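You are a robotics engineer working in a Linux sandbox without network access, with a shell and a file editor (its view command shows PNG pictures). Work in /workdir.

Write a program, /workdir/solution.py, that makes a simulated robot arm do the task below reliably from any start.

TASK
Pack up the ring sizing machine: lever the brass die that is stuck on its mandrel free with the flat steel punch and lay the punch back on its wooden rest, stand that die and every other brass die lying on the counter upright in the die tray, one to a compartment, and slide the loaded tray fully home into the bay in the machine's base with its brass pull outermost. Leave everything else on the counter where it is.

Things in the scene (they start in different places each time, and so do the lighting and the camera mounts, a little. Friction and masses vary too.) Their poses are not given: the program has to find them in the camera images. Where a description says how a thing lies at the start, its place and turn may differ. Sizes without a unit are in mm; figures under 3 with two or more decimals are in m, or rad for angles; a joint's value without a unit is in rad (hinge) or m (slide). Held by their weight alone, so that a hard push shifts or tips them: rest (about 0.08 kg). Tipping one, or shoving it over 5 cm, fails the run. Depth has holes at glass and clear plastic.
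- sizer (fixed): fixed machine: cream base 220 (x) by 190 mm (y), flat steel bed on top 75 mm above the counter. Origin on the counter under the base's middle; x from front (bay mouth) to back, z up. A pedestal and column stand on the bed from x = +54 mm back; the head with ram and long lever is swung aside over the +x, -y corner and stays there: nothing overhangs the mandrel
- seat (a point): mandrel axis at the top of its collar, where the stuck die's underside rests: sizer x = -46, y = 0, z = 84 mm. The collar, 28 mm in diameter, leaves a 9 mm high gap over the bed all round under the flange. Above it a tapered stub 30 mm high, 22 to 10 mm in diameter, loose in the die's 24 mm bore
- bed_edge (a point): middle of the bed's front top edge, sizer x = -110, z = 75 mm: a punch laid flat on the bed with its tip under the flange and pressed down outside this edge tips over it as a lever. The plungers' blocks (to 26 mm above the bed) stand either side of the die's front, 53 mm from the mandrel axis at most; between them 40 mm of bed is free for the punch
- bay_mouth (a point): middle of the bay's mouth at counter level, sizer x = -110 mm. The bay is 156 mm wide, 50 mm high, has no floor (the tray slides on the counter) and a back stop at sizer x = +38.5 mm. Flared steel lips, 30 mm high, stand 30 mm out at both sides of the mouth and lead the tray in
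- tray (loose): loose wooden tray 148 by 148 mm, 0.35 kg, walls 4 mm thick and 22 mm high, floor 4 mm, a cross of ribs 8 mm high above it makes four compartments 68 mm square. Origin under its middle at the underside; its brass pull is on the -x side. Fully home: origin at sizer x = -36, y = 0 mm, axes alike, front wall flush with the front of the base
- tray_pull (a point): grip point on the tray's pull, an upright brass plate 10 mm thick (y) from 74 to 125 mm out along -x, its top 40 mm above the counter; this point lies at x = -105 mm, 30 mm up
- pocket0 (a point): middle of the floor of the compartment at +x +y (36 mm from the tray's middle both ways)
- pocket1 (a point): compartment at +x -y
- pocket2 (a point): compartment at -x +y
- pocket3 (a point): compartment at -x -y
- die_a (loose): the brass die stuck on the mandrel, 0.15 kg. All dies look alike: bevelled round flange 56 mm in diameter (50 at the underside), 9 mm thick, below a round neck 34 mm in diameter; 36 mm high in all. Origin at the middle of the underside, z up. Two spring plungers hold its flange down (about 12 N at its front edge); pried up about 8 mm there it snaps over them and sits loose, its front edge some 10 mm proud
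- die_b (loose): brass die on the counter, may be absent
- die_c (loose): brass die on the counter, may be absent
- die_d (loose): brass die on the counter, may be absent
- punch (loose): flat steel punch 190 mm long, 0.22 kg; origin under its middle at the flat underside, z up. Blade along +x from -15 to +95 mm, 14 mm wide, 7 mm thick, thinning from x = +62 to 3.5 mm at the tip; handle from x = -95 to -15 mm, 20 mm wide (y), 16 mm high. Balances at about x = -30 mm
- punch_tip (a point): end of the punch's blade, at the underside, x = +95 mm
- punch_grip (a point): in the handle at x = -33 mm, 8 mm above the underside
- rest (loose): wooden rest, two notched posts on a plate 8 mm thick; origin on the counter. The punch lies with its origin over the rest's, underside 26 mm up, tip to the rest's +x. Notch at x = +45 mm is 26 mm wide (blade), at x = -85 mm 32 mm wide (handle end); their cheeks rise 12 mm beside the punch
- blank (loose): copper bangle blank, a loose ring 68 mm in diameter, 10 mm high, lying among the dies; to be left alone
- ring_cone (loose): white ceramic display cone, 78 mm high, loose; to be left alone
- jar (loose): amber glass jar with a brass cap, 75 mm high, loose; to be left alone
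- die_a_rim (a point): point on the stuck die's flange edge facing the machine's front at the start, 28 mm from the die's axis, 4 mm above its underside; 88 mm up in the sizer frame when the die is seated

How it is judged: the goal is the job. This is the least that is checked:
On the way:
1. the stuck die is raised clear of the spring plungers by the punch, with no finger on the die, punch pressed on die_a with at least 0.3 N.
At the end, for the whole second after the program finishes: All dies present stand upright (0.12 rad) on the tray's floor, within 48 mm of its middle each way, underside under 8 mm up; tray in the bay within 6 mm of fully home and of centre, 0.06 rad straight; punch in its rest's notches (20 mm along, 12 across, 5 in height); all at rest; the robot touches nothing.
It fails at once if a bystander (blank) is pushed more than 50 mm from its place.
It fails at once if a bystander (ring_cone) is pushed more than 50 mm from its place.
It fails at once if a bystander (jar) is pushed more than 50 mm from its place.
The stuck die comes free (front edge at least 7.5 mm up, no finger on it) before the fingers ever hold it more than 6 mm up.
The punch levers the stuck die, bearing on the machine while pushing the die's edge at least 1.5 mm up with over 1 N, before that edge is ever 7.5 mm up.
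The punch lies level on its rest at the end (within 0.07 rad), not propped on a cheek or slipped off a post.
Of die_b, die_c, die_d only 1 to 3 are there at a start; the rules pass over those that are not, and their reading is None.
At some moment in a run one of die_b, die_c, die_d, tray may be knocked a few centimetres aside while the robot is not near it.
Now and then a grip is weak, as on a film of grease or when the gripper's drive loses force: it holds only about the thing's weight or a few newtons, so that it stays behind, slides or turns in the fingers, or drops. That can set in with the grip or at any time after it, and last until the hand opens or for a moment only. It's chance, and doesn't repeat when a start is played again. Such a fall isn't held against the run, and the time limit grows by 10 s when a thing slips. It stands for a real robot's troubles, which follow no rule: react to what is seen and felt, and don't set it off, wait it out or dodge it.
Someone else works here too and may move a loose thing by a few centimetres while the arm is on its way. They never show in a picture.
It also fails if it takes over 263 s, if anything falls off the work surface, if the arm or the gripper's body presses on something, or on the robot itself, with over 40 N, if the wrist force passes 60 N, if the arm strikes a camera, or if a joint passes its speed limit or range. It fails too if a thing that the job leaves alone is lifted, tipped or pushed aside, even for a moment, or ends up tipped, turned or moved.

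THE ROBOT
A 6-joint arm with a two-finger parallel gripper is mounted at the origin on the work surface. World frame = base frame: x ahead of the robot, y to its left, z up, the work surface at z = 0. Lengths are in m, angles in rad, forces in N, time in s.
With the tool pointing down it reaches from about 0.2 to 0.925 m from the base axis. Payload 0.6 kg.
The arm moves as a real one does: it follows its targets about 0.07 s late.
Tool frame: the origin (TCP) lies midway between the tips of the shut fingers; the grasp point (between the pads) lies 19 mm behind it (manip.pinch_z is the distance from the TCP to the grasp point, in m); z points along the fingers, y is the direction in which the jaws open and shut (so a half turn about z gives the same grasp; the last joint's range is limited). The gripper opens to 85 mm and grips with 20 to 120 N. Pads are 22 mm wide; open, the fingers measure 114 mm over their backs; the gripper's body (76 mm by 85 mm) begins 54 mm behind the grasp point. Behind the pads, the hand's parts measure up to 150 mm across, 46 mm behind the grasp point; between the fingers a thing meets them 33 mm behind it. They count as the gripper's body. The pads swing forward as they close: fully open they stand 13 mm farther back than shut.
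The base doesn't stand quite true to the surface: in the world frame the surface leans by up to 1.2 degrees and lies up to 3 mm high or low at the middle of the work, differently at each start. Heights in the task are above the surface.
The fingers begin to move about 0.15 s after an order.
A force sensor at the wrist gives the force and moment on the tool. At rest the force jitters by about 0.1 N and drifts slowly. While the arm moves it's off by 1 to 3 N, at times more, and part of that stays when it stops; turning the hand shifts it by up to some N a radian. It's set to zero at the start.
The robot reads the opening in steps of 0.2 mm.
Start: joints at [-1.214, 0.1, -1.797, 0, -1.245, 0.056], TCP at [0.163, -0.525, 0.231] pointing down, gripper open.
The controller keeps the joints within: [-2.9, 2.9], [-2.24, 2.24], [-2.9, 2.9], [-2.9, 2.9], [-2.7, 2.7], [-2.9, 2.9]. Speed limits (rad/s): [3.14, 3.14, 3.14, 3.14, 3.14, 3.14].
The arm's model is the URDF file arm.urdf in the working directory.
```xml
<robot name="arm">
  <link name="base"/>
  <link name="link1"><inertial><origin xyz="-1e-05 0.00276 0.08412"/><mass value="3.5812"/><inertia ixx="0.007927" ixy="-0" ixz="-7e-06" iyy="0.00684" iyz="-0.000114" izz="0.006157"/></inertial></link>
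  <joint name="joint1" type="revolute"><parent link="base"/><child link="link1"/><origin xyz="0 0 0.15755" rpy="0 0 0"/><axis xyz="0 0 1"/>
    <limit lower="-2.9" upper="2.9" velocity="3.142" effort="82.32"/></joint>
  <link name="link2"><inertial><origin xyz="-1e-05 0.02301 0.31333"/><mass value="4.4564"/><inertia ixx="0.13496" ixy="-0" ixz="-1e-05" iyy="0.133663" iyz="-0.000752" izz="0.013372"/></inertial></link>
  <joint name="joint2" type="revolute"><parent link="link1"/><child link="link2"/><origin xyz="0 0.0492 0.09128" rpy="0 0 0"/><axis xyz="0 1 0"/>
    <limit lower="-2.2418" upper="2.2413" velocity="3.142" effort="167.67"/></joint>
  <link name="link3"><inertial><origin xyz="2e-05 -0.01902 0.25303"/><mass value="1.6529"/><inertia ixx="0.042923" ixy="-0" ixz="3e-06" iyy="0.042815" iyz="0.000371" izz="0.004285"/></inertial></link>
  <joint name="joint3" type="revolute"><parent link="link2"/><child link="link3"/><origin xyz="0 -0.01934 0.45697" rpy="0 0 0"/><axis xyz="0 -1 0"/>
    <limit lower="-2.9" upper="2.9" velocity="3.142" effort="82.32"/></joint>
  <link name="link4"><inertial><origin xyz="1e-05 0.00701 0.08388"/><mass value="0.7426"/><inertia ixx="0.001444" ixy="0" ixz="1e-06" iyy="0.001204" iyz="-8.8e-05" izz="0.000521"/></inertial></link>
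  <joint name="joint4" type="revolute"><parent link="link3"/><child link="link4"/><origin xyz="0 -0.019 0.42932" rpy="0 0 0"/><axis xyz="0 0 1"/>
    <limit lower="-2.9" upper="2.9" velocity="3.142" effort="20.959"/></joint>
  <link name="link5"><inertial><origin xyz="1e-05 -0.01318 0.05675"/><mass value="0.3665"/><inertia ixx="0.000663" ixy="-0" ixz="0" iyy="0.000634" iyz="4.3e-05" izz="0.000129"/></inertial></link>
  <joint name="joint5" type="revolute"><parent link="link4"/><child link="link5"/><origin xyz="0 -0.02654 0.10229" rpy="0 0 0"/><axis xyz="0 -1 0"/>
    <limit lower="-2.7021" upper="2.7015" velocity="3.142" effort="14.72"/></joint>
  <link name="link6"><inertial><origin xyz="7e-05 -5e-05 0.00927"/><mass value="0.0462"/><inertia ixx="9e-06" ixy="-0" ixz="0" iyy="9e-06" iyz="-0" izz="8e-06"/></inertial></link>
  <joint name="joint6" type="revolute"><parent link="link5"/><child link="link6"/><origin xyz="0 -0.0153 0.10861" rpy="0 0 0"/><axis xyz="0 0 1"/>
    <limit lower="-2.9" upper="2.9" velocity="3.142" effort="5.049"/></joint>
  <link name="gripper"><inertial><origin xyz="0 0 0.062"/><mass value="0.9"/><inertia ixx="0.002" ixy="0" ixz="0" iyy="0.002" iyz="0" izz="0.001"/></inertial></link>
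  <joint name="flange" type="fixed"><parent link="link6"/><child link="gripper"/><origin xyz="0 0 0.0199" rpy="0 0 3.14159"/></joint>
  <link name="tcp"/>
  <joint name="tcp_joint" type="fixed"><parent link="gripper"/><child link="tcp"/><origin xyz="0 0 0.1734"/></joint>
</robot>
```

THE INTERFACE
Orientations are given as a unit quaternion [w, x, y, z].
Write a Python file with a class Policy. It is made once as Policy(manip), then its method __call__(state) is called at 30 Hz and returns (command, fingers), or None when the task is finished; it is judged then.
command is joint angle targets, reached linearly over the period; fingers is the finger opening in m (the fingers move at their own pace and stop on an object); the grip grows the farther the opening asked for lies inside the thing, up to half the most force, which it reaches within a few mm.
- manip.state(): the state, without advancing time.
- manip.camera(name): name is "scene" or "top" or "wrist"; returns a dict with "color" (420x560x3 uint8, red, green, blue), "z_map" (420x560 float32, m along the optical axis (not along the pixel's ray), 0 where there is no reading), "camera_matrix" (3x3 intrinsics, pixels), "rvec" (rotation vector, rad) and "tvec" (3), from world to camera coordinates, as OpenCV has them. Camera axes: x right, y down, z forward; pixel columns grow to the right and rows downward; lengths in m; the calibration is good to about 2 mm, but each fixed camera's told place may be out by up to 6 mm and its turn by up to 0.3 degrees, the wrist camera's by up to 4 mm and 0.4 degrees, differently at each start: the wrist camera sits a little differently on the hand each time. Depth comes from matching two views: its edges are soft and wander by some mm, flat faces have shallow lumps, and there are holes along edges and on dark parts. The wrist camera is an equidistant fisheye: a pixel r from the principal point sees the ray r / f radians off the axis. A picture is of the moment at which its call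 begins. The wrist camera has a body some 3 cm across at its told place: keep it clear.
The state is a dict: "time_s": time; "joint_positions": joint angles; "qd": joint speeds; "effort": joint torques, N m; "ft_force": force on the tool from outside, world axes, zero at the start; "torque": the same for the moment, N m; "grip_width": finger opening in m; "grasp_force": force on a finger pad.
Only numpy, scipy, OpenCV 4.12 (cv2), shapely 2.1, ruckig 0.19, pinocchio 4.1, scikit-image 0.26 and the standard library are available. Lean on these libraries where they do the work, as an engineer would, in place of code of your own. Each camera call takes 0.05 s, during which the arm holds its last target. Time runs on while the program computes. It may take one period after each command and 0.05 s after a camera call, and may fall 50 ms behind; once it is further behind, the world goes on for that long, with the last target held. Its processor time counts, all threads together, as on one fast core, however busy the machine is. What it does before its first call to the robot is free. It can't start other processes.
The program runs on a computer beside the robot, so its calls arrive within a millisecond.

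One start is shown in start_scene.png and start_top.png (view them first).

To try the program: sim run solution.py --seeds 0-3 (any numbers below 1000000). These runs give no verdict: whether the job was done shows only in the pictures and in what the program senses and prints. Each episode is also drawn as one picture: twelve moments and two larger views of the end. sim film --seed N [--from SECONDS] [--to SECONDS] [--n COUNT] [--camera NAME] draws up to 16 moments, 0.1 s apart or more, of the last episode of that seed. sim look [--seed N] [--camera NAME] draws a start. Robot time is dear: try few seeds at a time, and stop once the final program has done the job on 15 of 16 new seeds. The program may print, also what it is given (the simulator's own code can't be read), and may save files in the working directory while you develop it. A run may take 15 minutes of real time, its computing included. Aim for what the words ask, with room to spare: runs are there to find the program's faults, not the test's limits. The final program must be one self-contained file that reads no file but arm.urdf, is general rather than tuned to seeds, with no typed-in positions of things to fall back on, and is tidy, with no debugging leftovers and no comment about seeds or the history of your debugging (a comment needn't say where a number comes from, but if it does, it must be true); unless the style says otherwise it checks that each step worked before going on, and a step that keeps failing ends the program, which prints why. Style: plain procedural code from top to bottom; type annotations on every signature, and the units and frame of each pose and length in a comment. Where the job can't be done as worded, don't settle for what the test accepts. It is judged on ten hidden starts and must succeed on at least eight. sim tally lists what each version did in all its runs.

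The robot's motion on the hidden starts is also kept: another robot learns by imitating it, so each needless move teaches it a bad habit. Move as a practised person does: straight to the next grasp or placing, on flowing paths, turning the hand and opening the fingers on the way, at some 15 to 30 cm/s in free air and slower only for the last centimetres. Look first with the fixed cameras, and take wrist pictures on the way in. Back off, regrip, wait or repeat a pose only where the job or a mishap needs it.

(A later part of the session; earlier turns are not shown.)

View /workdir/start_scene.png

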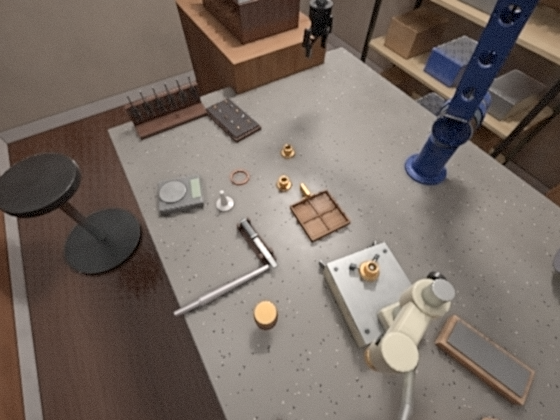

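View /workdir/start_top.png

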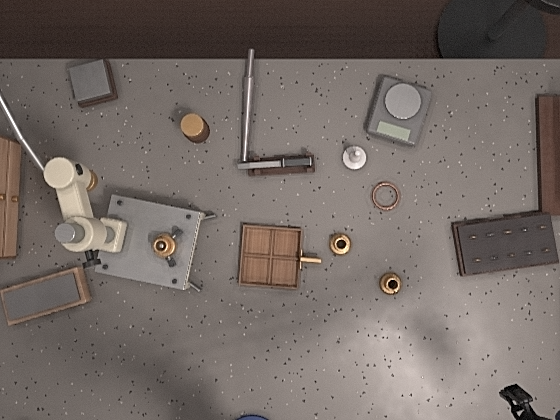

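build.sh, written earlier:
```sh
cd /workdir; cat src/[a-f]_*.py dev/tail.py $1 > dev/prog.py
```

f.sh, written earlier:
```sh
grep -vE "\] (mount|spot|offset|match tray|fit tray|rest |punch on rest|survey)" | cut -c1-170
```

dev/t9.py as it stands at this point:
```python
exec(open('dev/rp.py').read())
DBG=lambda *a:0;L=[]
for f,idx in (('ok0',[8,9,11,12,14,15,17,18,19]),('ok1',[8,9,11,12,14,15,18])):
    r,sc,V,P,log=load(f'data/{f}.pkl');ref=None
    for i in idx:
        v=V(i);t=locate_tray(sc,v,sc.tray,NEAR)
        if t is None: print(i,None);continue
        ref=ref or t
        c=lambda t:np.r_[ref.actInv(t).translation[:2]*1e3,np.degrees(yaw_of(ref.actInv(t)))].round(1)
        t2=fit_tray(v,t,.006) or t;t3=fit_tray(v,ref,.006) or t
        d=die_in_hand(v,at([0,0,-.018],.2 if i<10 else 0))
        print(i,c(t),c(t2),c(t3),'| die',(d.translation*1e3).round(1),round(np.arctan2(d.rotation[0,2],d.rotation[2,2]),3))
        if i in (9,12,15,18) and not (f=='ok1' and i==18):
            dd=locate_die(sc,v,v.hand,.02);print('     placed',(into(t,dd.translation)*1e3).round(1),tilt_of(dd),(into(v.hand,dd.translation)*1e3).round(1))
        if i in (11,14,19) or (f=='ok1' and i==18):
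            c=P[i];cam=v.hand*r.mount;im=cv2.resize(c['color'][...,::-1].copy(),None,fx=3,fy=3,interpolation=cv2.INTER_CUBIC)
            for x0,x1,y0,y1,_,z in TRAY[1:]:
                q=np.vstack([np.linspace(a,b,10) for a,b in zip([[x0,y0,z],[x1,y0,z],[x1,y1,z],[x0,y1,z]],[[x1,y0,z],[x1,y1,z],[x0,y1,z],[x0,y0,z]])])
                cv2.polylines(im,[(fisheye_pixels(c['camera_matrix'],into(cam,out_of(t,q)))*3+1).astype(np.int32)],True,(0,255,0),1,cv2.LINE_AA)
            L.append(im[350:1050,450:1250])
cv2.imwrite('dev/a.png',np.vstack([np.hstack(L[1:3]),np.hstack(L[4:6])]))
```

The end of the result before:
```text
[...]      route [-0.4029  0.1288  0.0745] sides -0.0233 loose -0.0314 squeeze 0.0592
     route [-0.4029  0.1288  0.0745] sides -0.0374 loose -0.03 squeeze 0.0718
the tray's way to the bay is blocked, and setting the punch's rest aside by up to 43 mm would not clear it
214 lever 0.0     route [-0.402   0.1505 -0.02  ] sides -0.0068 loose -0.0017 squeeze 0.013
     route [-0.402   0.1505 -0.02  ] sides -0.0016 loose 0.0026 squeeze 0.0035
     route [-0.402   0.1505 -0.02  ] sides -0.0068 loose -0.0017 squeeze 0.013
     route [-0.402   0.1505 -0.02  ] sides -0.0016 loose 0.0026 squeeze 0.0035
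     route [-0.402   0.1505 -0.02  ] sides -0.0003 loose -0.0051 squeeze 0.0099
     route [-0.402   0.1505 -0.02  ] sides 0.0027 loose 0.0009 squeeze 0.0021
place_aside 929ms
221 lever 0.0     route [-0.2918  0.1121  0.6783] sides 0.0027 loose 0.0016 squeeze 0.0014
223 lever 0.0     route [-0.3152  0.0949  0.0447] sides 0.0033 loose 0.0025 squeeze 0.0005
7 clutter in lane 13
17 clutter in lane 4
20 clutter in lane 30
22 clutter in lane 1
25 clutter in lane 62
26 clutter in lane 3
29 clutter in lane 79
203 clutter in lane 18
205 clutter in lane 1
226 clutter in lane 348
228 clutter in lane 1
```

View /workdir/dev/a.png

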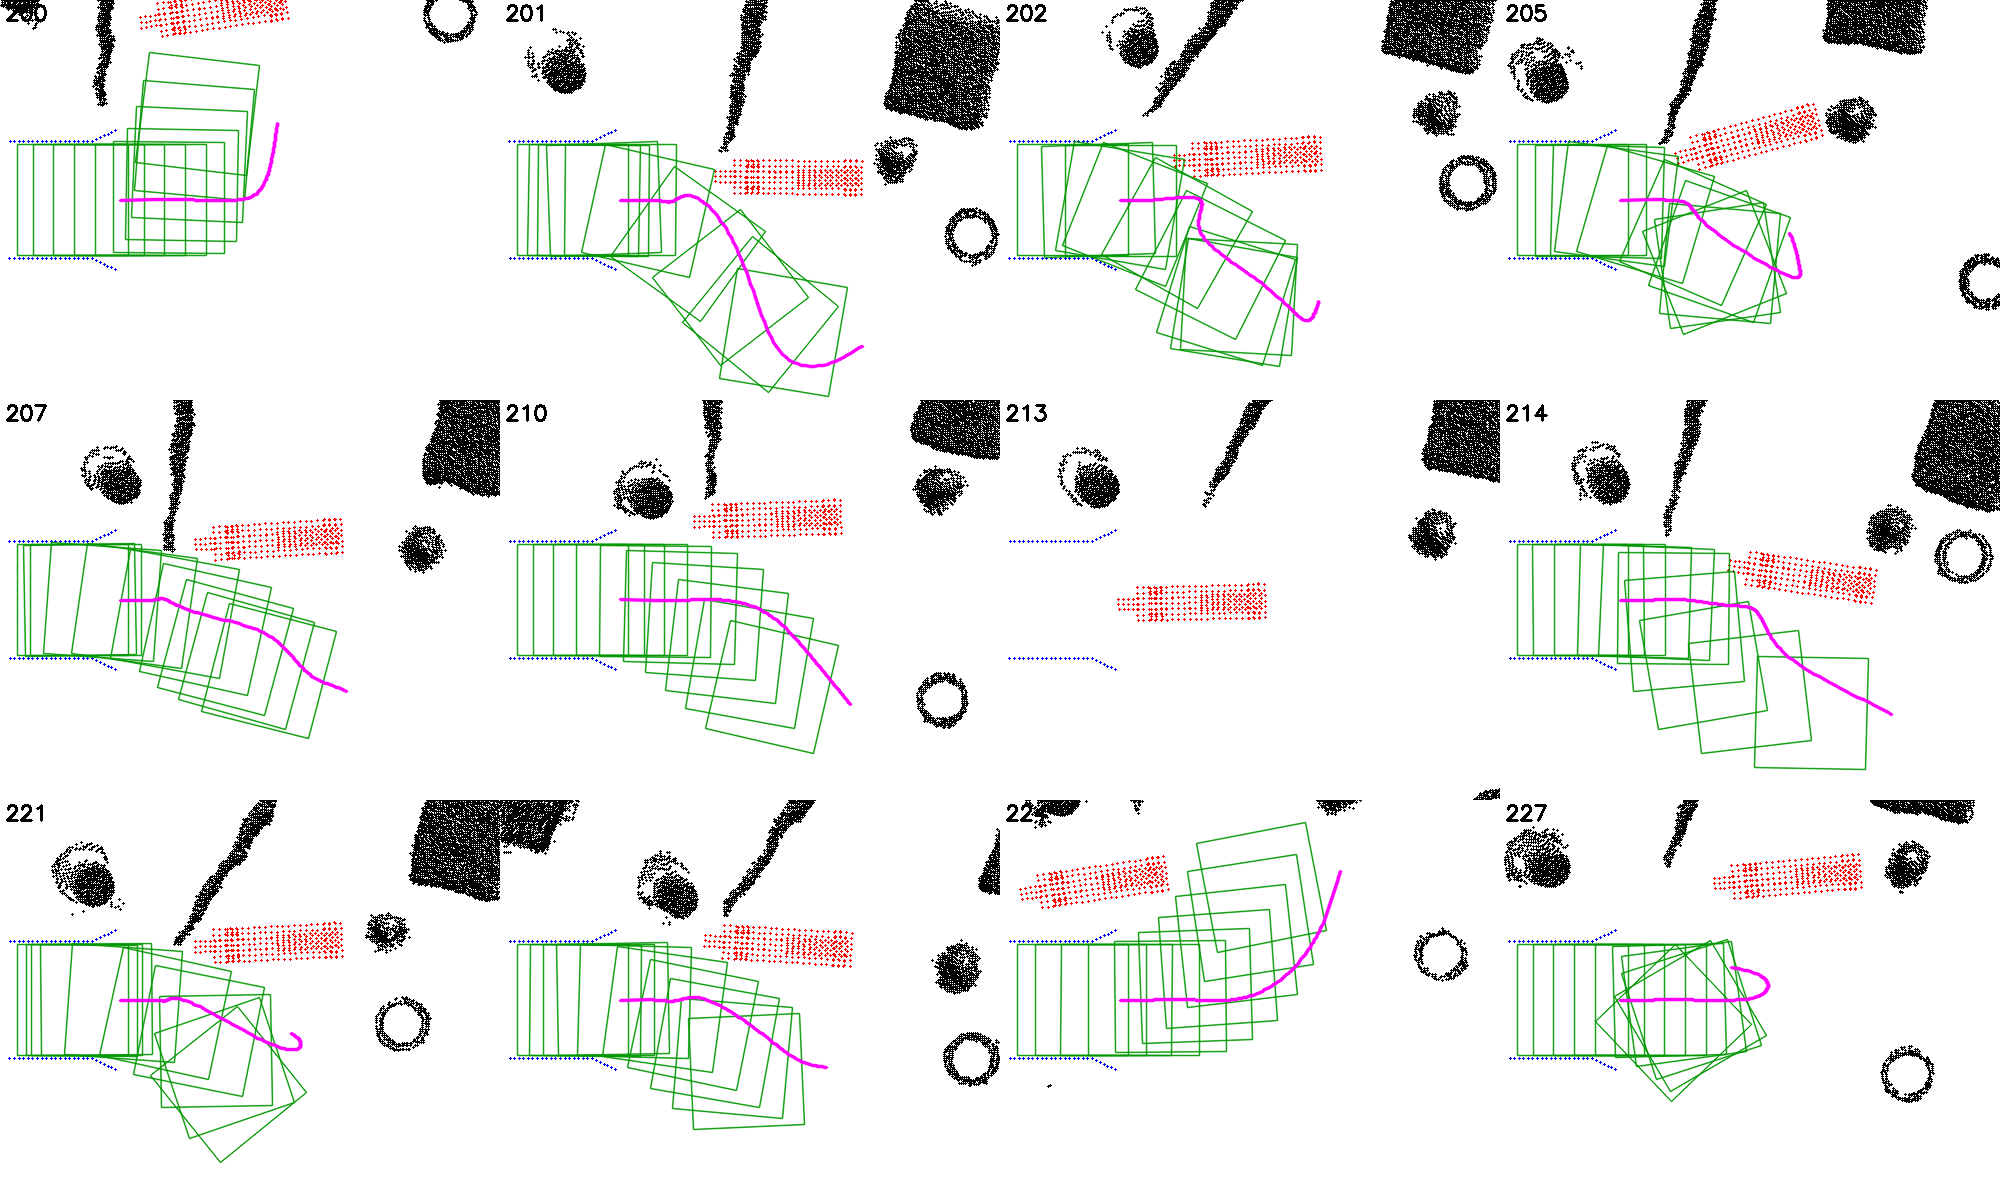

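```bash
cd /workdir && cat > dev/t17.py <<'E'
exec(open('dev/rp.py').read())
DBG=lambda *a:0
S={k:Scene(**v) for f in ('scenes','scenes2') for k,v in pickle.load(open(f'data/{f}.pkl','rb')).items()}
cases=[('4',0,0),('8',0,0),('207',0,0),('221',0,0),('223',0,0),('214',0,0),('214',25,180),('201',0,0),('201',43,180),('201',28,210),('202',43,240),('202',43,210),('205',43,240),('1',43,270),('1',43,240),('7',0,0),('7',30,270),('15',0,0),('227',0,0),('12',0,0)]
def plan(scene,rest,n=5,ns=48,wl=True,nfev=40,tries=2,yaws=(0,-.15,.15,-.3,.3,-.45),wleg=1.,ftol=.005):
    tray=scene.sizer.actInv(scene.tray);start=np.r_[tray.translation[:2],yaw_of(tray)]
    sides,loose=route_obstacles(scene,rest,start)
    at_start=room_along(start[None],loose)[0];least=np.minimum(at_start-MM,LEAST_ROOM);wanted=np.minimum(at_start,WANTED_ROOM)
    wanted_sides=np.minimum(np.abs(sides[:,1])-TRAY_HALF-0.0005,0.01)
    spline=BSpline(np.r_[0,0,0,np.linspace(0,1,n+1),1,1,1],np.eye(n+3),3)
    coarse,fine=spline(np.linspace(0,1,ns)),spline(np.linspace(0,1,150))
    controls=lambda inner:np.vstack([start,inner.reshape(-1,3),ENTERED-[0.01,0,0],ENTERED])
    def cost(inner):
        route=coarse@controls(inner);legs=np.diff(route*[1,1,.12],axis=0)
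        ts,tl=room_along(route,sides),room_along(route,loose)
        w=np.sqrt(np.linalg.norm(np.gradient(route*[1,1,.12],axis=0),axis=1)/0.007) if wl else 1
        lacks=(6*(wanted_sides-ts),20*(LEAST_SIDE_ROOM-ts),2*(wanted-tl),20*(least+MM-tl))
        off=route[:,1:]*[1,.12]*np.clip((route[:,:1]-LINED_UP_X)/.03+1,0,1)
        return np.r_[wleg*legs.ravel(),8*np.diff(legs,axis=0).ravel(),1.5*off.ravel(),*(w*l.max(axis=1,initial=0.) for l in lacks)]/MM
    G=[]
    for yaw in yaws:
        before=np.array([max(LIP[1,0]-TRAY_HALF,start[0]),-0.1*yaw,yaw])
        for lead in ([0,0,0],[-.04,0,0],-0.06*np.array([np.cos(yaw),np.sin(yaw),0]),[0,.06*np.sign(start[1]),0]):
          for back in (0,.04):
            mid=before+lead if np.any(lead) else start+.7*(before-start)
            way=np.array([start,start+.3*(mid-start)-[back,0,0],mid,before,before+.4*(ENTERED-before),before+.75*(ENTERED-before),ENTERED])
            G.append(np.array([np.interp(np.linspace(0,6,n+2)[1:-1],np.arange(7),c) for c in way.T]).T.ravel())
    best=9
    for g in sorted(G,key=lambda i:np.linalg.norm(cost(i)))[:tries]:
        inner=least_squares(cost,g,x_scale=np.tile([.01,.01,.08],n),max_nfev=nfev,ftol=ftol).x
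        route=fine@controls(inner)
        best=min(best,(LEAST_SIDE_ROOM-room_along(route[4:],sides)).max(initial=0)+(least-room_along(route,loose)).max(initial=0))
        if best<.002:break
    return best
def row(name,f):
    t=time.process_time();o=[]
    for k,d,h in cases:
        sc=S[k];rest=at(sc.sizer.rotation@[np.cos(np.radians(h)),np.sin(np.radians(h)),0]*d*MM)*sc.rest;o.append(f(sc,rest)*1e3)
    print(f'{name:22s}',' '.join(f'{x:5.1f}' for x in o),f'{(time.process_time()-t)/len(cases):.2f}s',flush=True)
print(' '*22,' '.join(f'{k:>5s}' for k,d,h in cases))
row('now',lambda s,r:tray_route(s,r)[1])
for kw in (dict(),dict(wl=False),dict(n=7),dict(n=7,wl=False,wleg=3),dict(n=7,wleg=3),dict(n=9,ns=60,wleg=3),dict(n=9,ns=70,tries=6,nfev=80,ftol=1e-3,wleg=2)):
    row(str(kw).replace("'",'').replace(' ','')[:22],partial(plan,**kw))
E
OMP_NUM_THREADS=1 OPENBLAS_NUM_THREADS=1 python dev/t17.py
```

```text
                           4     8   207   221   223   214   214   201   201   201   202   202   205     1     1     7     7    15   227    12
now                      1.0   6.0   0.5   1.4   0.5   3.5   0.2  10.2   5.3   3.2   6.5   7.2   1.4   2.1   1.6   6.9   4.6   0.0   0.0   0.0 0.21s
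{}                       0.9   5.8   0.5   1.1   0.8   4.4   3.3  10.1   9.7   3.8   6.0   7.0   1.3   2.4   1.3   6.2   5.1   0.0   0.0   0.0 0.27s
{wl:False}               1.1   5.9   0.6   1.3   1.0   9.9   8.7  10.5   8.3   4.6   6.8   7.8   1.7   2.0   1.2   6.2   4.5   0.0   0.0   0.0 0.24s
{n:7}                    0.7   6.3   0.5   1.4   1.6   3.4   0.0  10.4   9.2   4.2   6.0   7.6   1.1   2.2   2.0   6.3   5.2   0.0   0.0   0.0 0.35s
{n:7,wl:False,wleg:3}    0.7   6.8   0.3   1.2   1.3   7.2   2.0  10.5   8.8   4.4   7.8   6.2   1.5   1.8   2.3   5.5   5.2   0.0   0.0   0.0 0.35s
{n:7,wleg:3}             1.0   6.9   0.8   1.3   1.1   4.7   1.0  10.2   9.0   4.4   6.1   6.4   1.1   1.9   2.0   6.2   4.6   0.0   0.0   0.0 0.34s
{n:9,ns:60,wleg:3}       1.2   6.7   0.6   0.8   1.2   3.9   0.1  10.7   9.0   3.2   5.9   6.1   0.8   2.6   1.2   5.8   4.9   0.0   0.0   0.0 0.42s
{n:9,ns:70,tries:6,nfe   0.9   6.4   0.3   1.5   0.6   3.5   0.0   9.4   1.1   3.4   5.3   5.4   1.1   2.1   1.9   6.2   4.8   0.0   0.0   0.0 1.29s
```

```bash
cd /workdir && sh dev/build.sh && sim run dev/prog.py --seeds 103,201,202,205 | tee dev/last.txt | sh dev/f.sh | grep -vE "in hand|\] die |set down|collar|bed |loose \[|sizer "; sim tally | tail -2
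```

```text
seed 103: ran (30.19 s, 0.34 s of it while the program computed)
  peaks (forces smoothed over 0.04 s; joint_speed as a share of its limit): {'wrist_N': 11.87, 'joint_speed': 0.27}; upsets: ['tray was moved 18 mm at 1.9 s']
  printed:
    [9.11] levered 0.378 -16.5082 [-0.5254 -1.5461  5.2563]
    [23.01] route [-0.323   0.042  -0.1784] sides 0.0039 loose 0.028 squeeze 0.0
    [24.84] route [-0.3233  0.0416 -0.1796] sides 0.0039 loose 0.0276 squeeze 0.0
    [27.98] home True [-10.875    0.1597  -3.539 ] [-35.7945  -0.4553   0.0236]
    [28.18] tray error -1.188
    done: 2 dies are in the tray and the tray is home
    data/run_76008.pkl
seed 201: ran (53.76 s, 1.01 s of it while the program computed)
  peaks (forces smoothed over 0.04 s; joint_speed as a share of its limit): {'wrist_N': 30.24, 'joint_speed': 0.26}; upsets: ['die_d knocked at 10.1 s']
  printed:
    [8.59] levered 0.3722 -15.4928 [ 1.1219 -1.268   5.6925]
    [28.07] route [-0.3737  0.167  -0.1433] sides -0.0004 loose -0.0017 squeeze 0.0066
    [28.07] route [-0.3737  0.167  -0.1433] sides -0.0005 loose -0.0028 squeeze 0.0077
    [28.07] route [-0.3737  0.167  -0.1433] sides 0.0003 loose -0.0023 squeeze 0.0065
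    [28.07] route [-0.3737  0.167  -0.1433] sides -0.0002 loose -0.001 squeeze 0.0057
    [28.07] route [-0.3737  0.167  -0.1433] sides 0.0022 loose 0.0007 squeeze 0.0023
    [28.07] route [-0.3737  0.167  -0.1433] sides 0.0025 loose -0.0002 squeeze 0.0032
    the punch's rest bars the tray's way; setting it aside for the moment
    [34.44] route [-0.3741  0.1662 -0.1455] sides 0.0024 loose 0.0006 squeeze 0.0024
    [34.44] route [-0.3741  0.1662 -0.1455] sides 0.0022 loose 0.0008 squeeze 0.0022
    [44.19] home True [-10.5082   1.0338  -1.3748] [-36.082   -0.2347   0.2224]
    [44.39] tray error -0.226
    rest: the hand ran into something
    rest: the hand ran into something
    rest: the hand ran into something
    stopped: the rest could not be slid to its place with the punch on it
    data/run_92573.pkl
seed 202: ran (30.02 s, 1.38 s of it while the program computed)
  peaks (forces smoothed over 0.04 s; joint_speed as a share of its limit): {'wrist_N': 15.24, 'joint_speed': 0.28}
  printed:
    [8.34] levered 0.3723 -16.8477 [-0.2736 -2.6846  6.1714]
    [27.62] route [-0.3019  0.1318 -0.0352] sides -0.0158 loose -0.0201 squeeze 0.0404
    [27.62] route [-0.3019  0.1318 -0.0352] sides -0.0203 loose -0.0172 squeeze 0.042
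    [27.62] route [-0.3019  0.1318 -0.0352] sides -0.0023 loose -0.0031 squeeze 0.0099
    [27.62] route [-0.3019  0.1318 -0.0352] sides -0.0028 loose -0.0026 squeeze 0.0099
    [27.62] route [-0.3019  0.1318 -0.0352] sides -0.0004 loose -0.0025 squeeze 0.0074
    [27.62] route [-0.3019  0.1318 -0.0352] sides -0.0005 loose -0.0027 squeeze 0.0077
    [27.62] route [-0.3019  0.1318 -0.0352] sides -0.0005 loose -0.0023 squeeze 0.0073
    [27.62] route [-0.3019  0.1318 -0.0352] sides -0.0002 loose -0.0019 squeeze 0.0065
    [27.62] route [-0.3019  0.1318 -0.0352] sides -0.0027 loose -0.0025 squeeze 0.0098
    [27.62] route [-0.3019  0.1318 -0.0352] sides -0.0016 loose -0.0016 squeeze 0.0077
    stopped: the tray's way to the bay is blocked, and setting the punch's rest aside by up to 43 mm would not clear it
    data/run_100739.pkl
seed 205: ran (42.4 s, 1.18 s of it while the program computed)
  peaks (forces smoothed over 0.04 s; joint_speed as a share of its limit): {'wrist_N': 10.73, 'joint_speed': 0.28}; upsets: ['tray was moved 21 mm at 2.6 s', 'die_c knoc
  printed:
    [8.53] levered 0.3833 -17.5423 [-0.1898 -1.4195  5.8771]
    [22.33] route [-0.2932  0.071   0.4034] sides -0.0095 loose -0.0083 squeeze 0.0224
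    [22.33] route [-0.2932  0.071   0.4034] sides -0.0075 loose -0.0088 squeeze 0.0207
    [22.33] route [-0.2932  0.071   0.4034] sides 0.0013 loose 0.0002 squeeze 0.003
    [22.33] route [-0.2932  0.071   0.4034] sides 0.0014 loose 0.0004 squeeze 0.0027
    [22.33] route [-0.2932  0.071   0.4034] sides 0.0 loose -0.002 squeeze 0.0065
    [22.33] route [-0.2932  0.071   0.4034] sides 0.0 loose -0.0023 squeeze 0.0067
    the punch's rest bars the tray's way; setting it aside for the moment
    [28.38] route [-0.2931  0.071   0.4046] sides 0.0015 loose 0.0005 squeeze 0.0025
    [28.38] route [-0.2931  0.071   0.4046] sides 0.0014 loose 0.0004 squeeze 0.0027
    [36.28] home True [-10.9807   0.8504  -1.504 ] [-35.3298  -0.0265  -0.0221]
    [36.48] tray error 0.2261
    done: 2 dies are in the tray and the tray is home
    data/run_59529.pkl
seed 103 drawn, picture: /workdir/pics/film_101_103.png
seed 201 drawn, picture: /workdir/pics/film_101_201.png
seed 202 drawn, picture: /workdir/pics/film_101_202.png
seed 205 drawn, picture: /workdir/pics/film_101_205.png
4 run
version 20, dev/prog.py: 1 runs, on seeds 103; peak wrist force 6 N, highest fall 0 mm, largest shift of a thing to be left alone 0 mm
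version 21, dev/prog.py: 4 runs, on seeds 103,201-202,205; peak wrist force 30 N, highest fall 0 mm, largest shift of a thing to be left alone 0 mm
```

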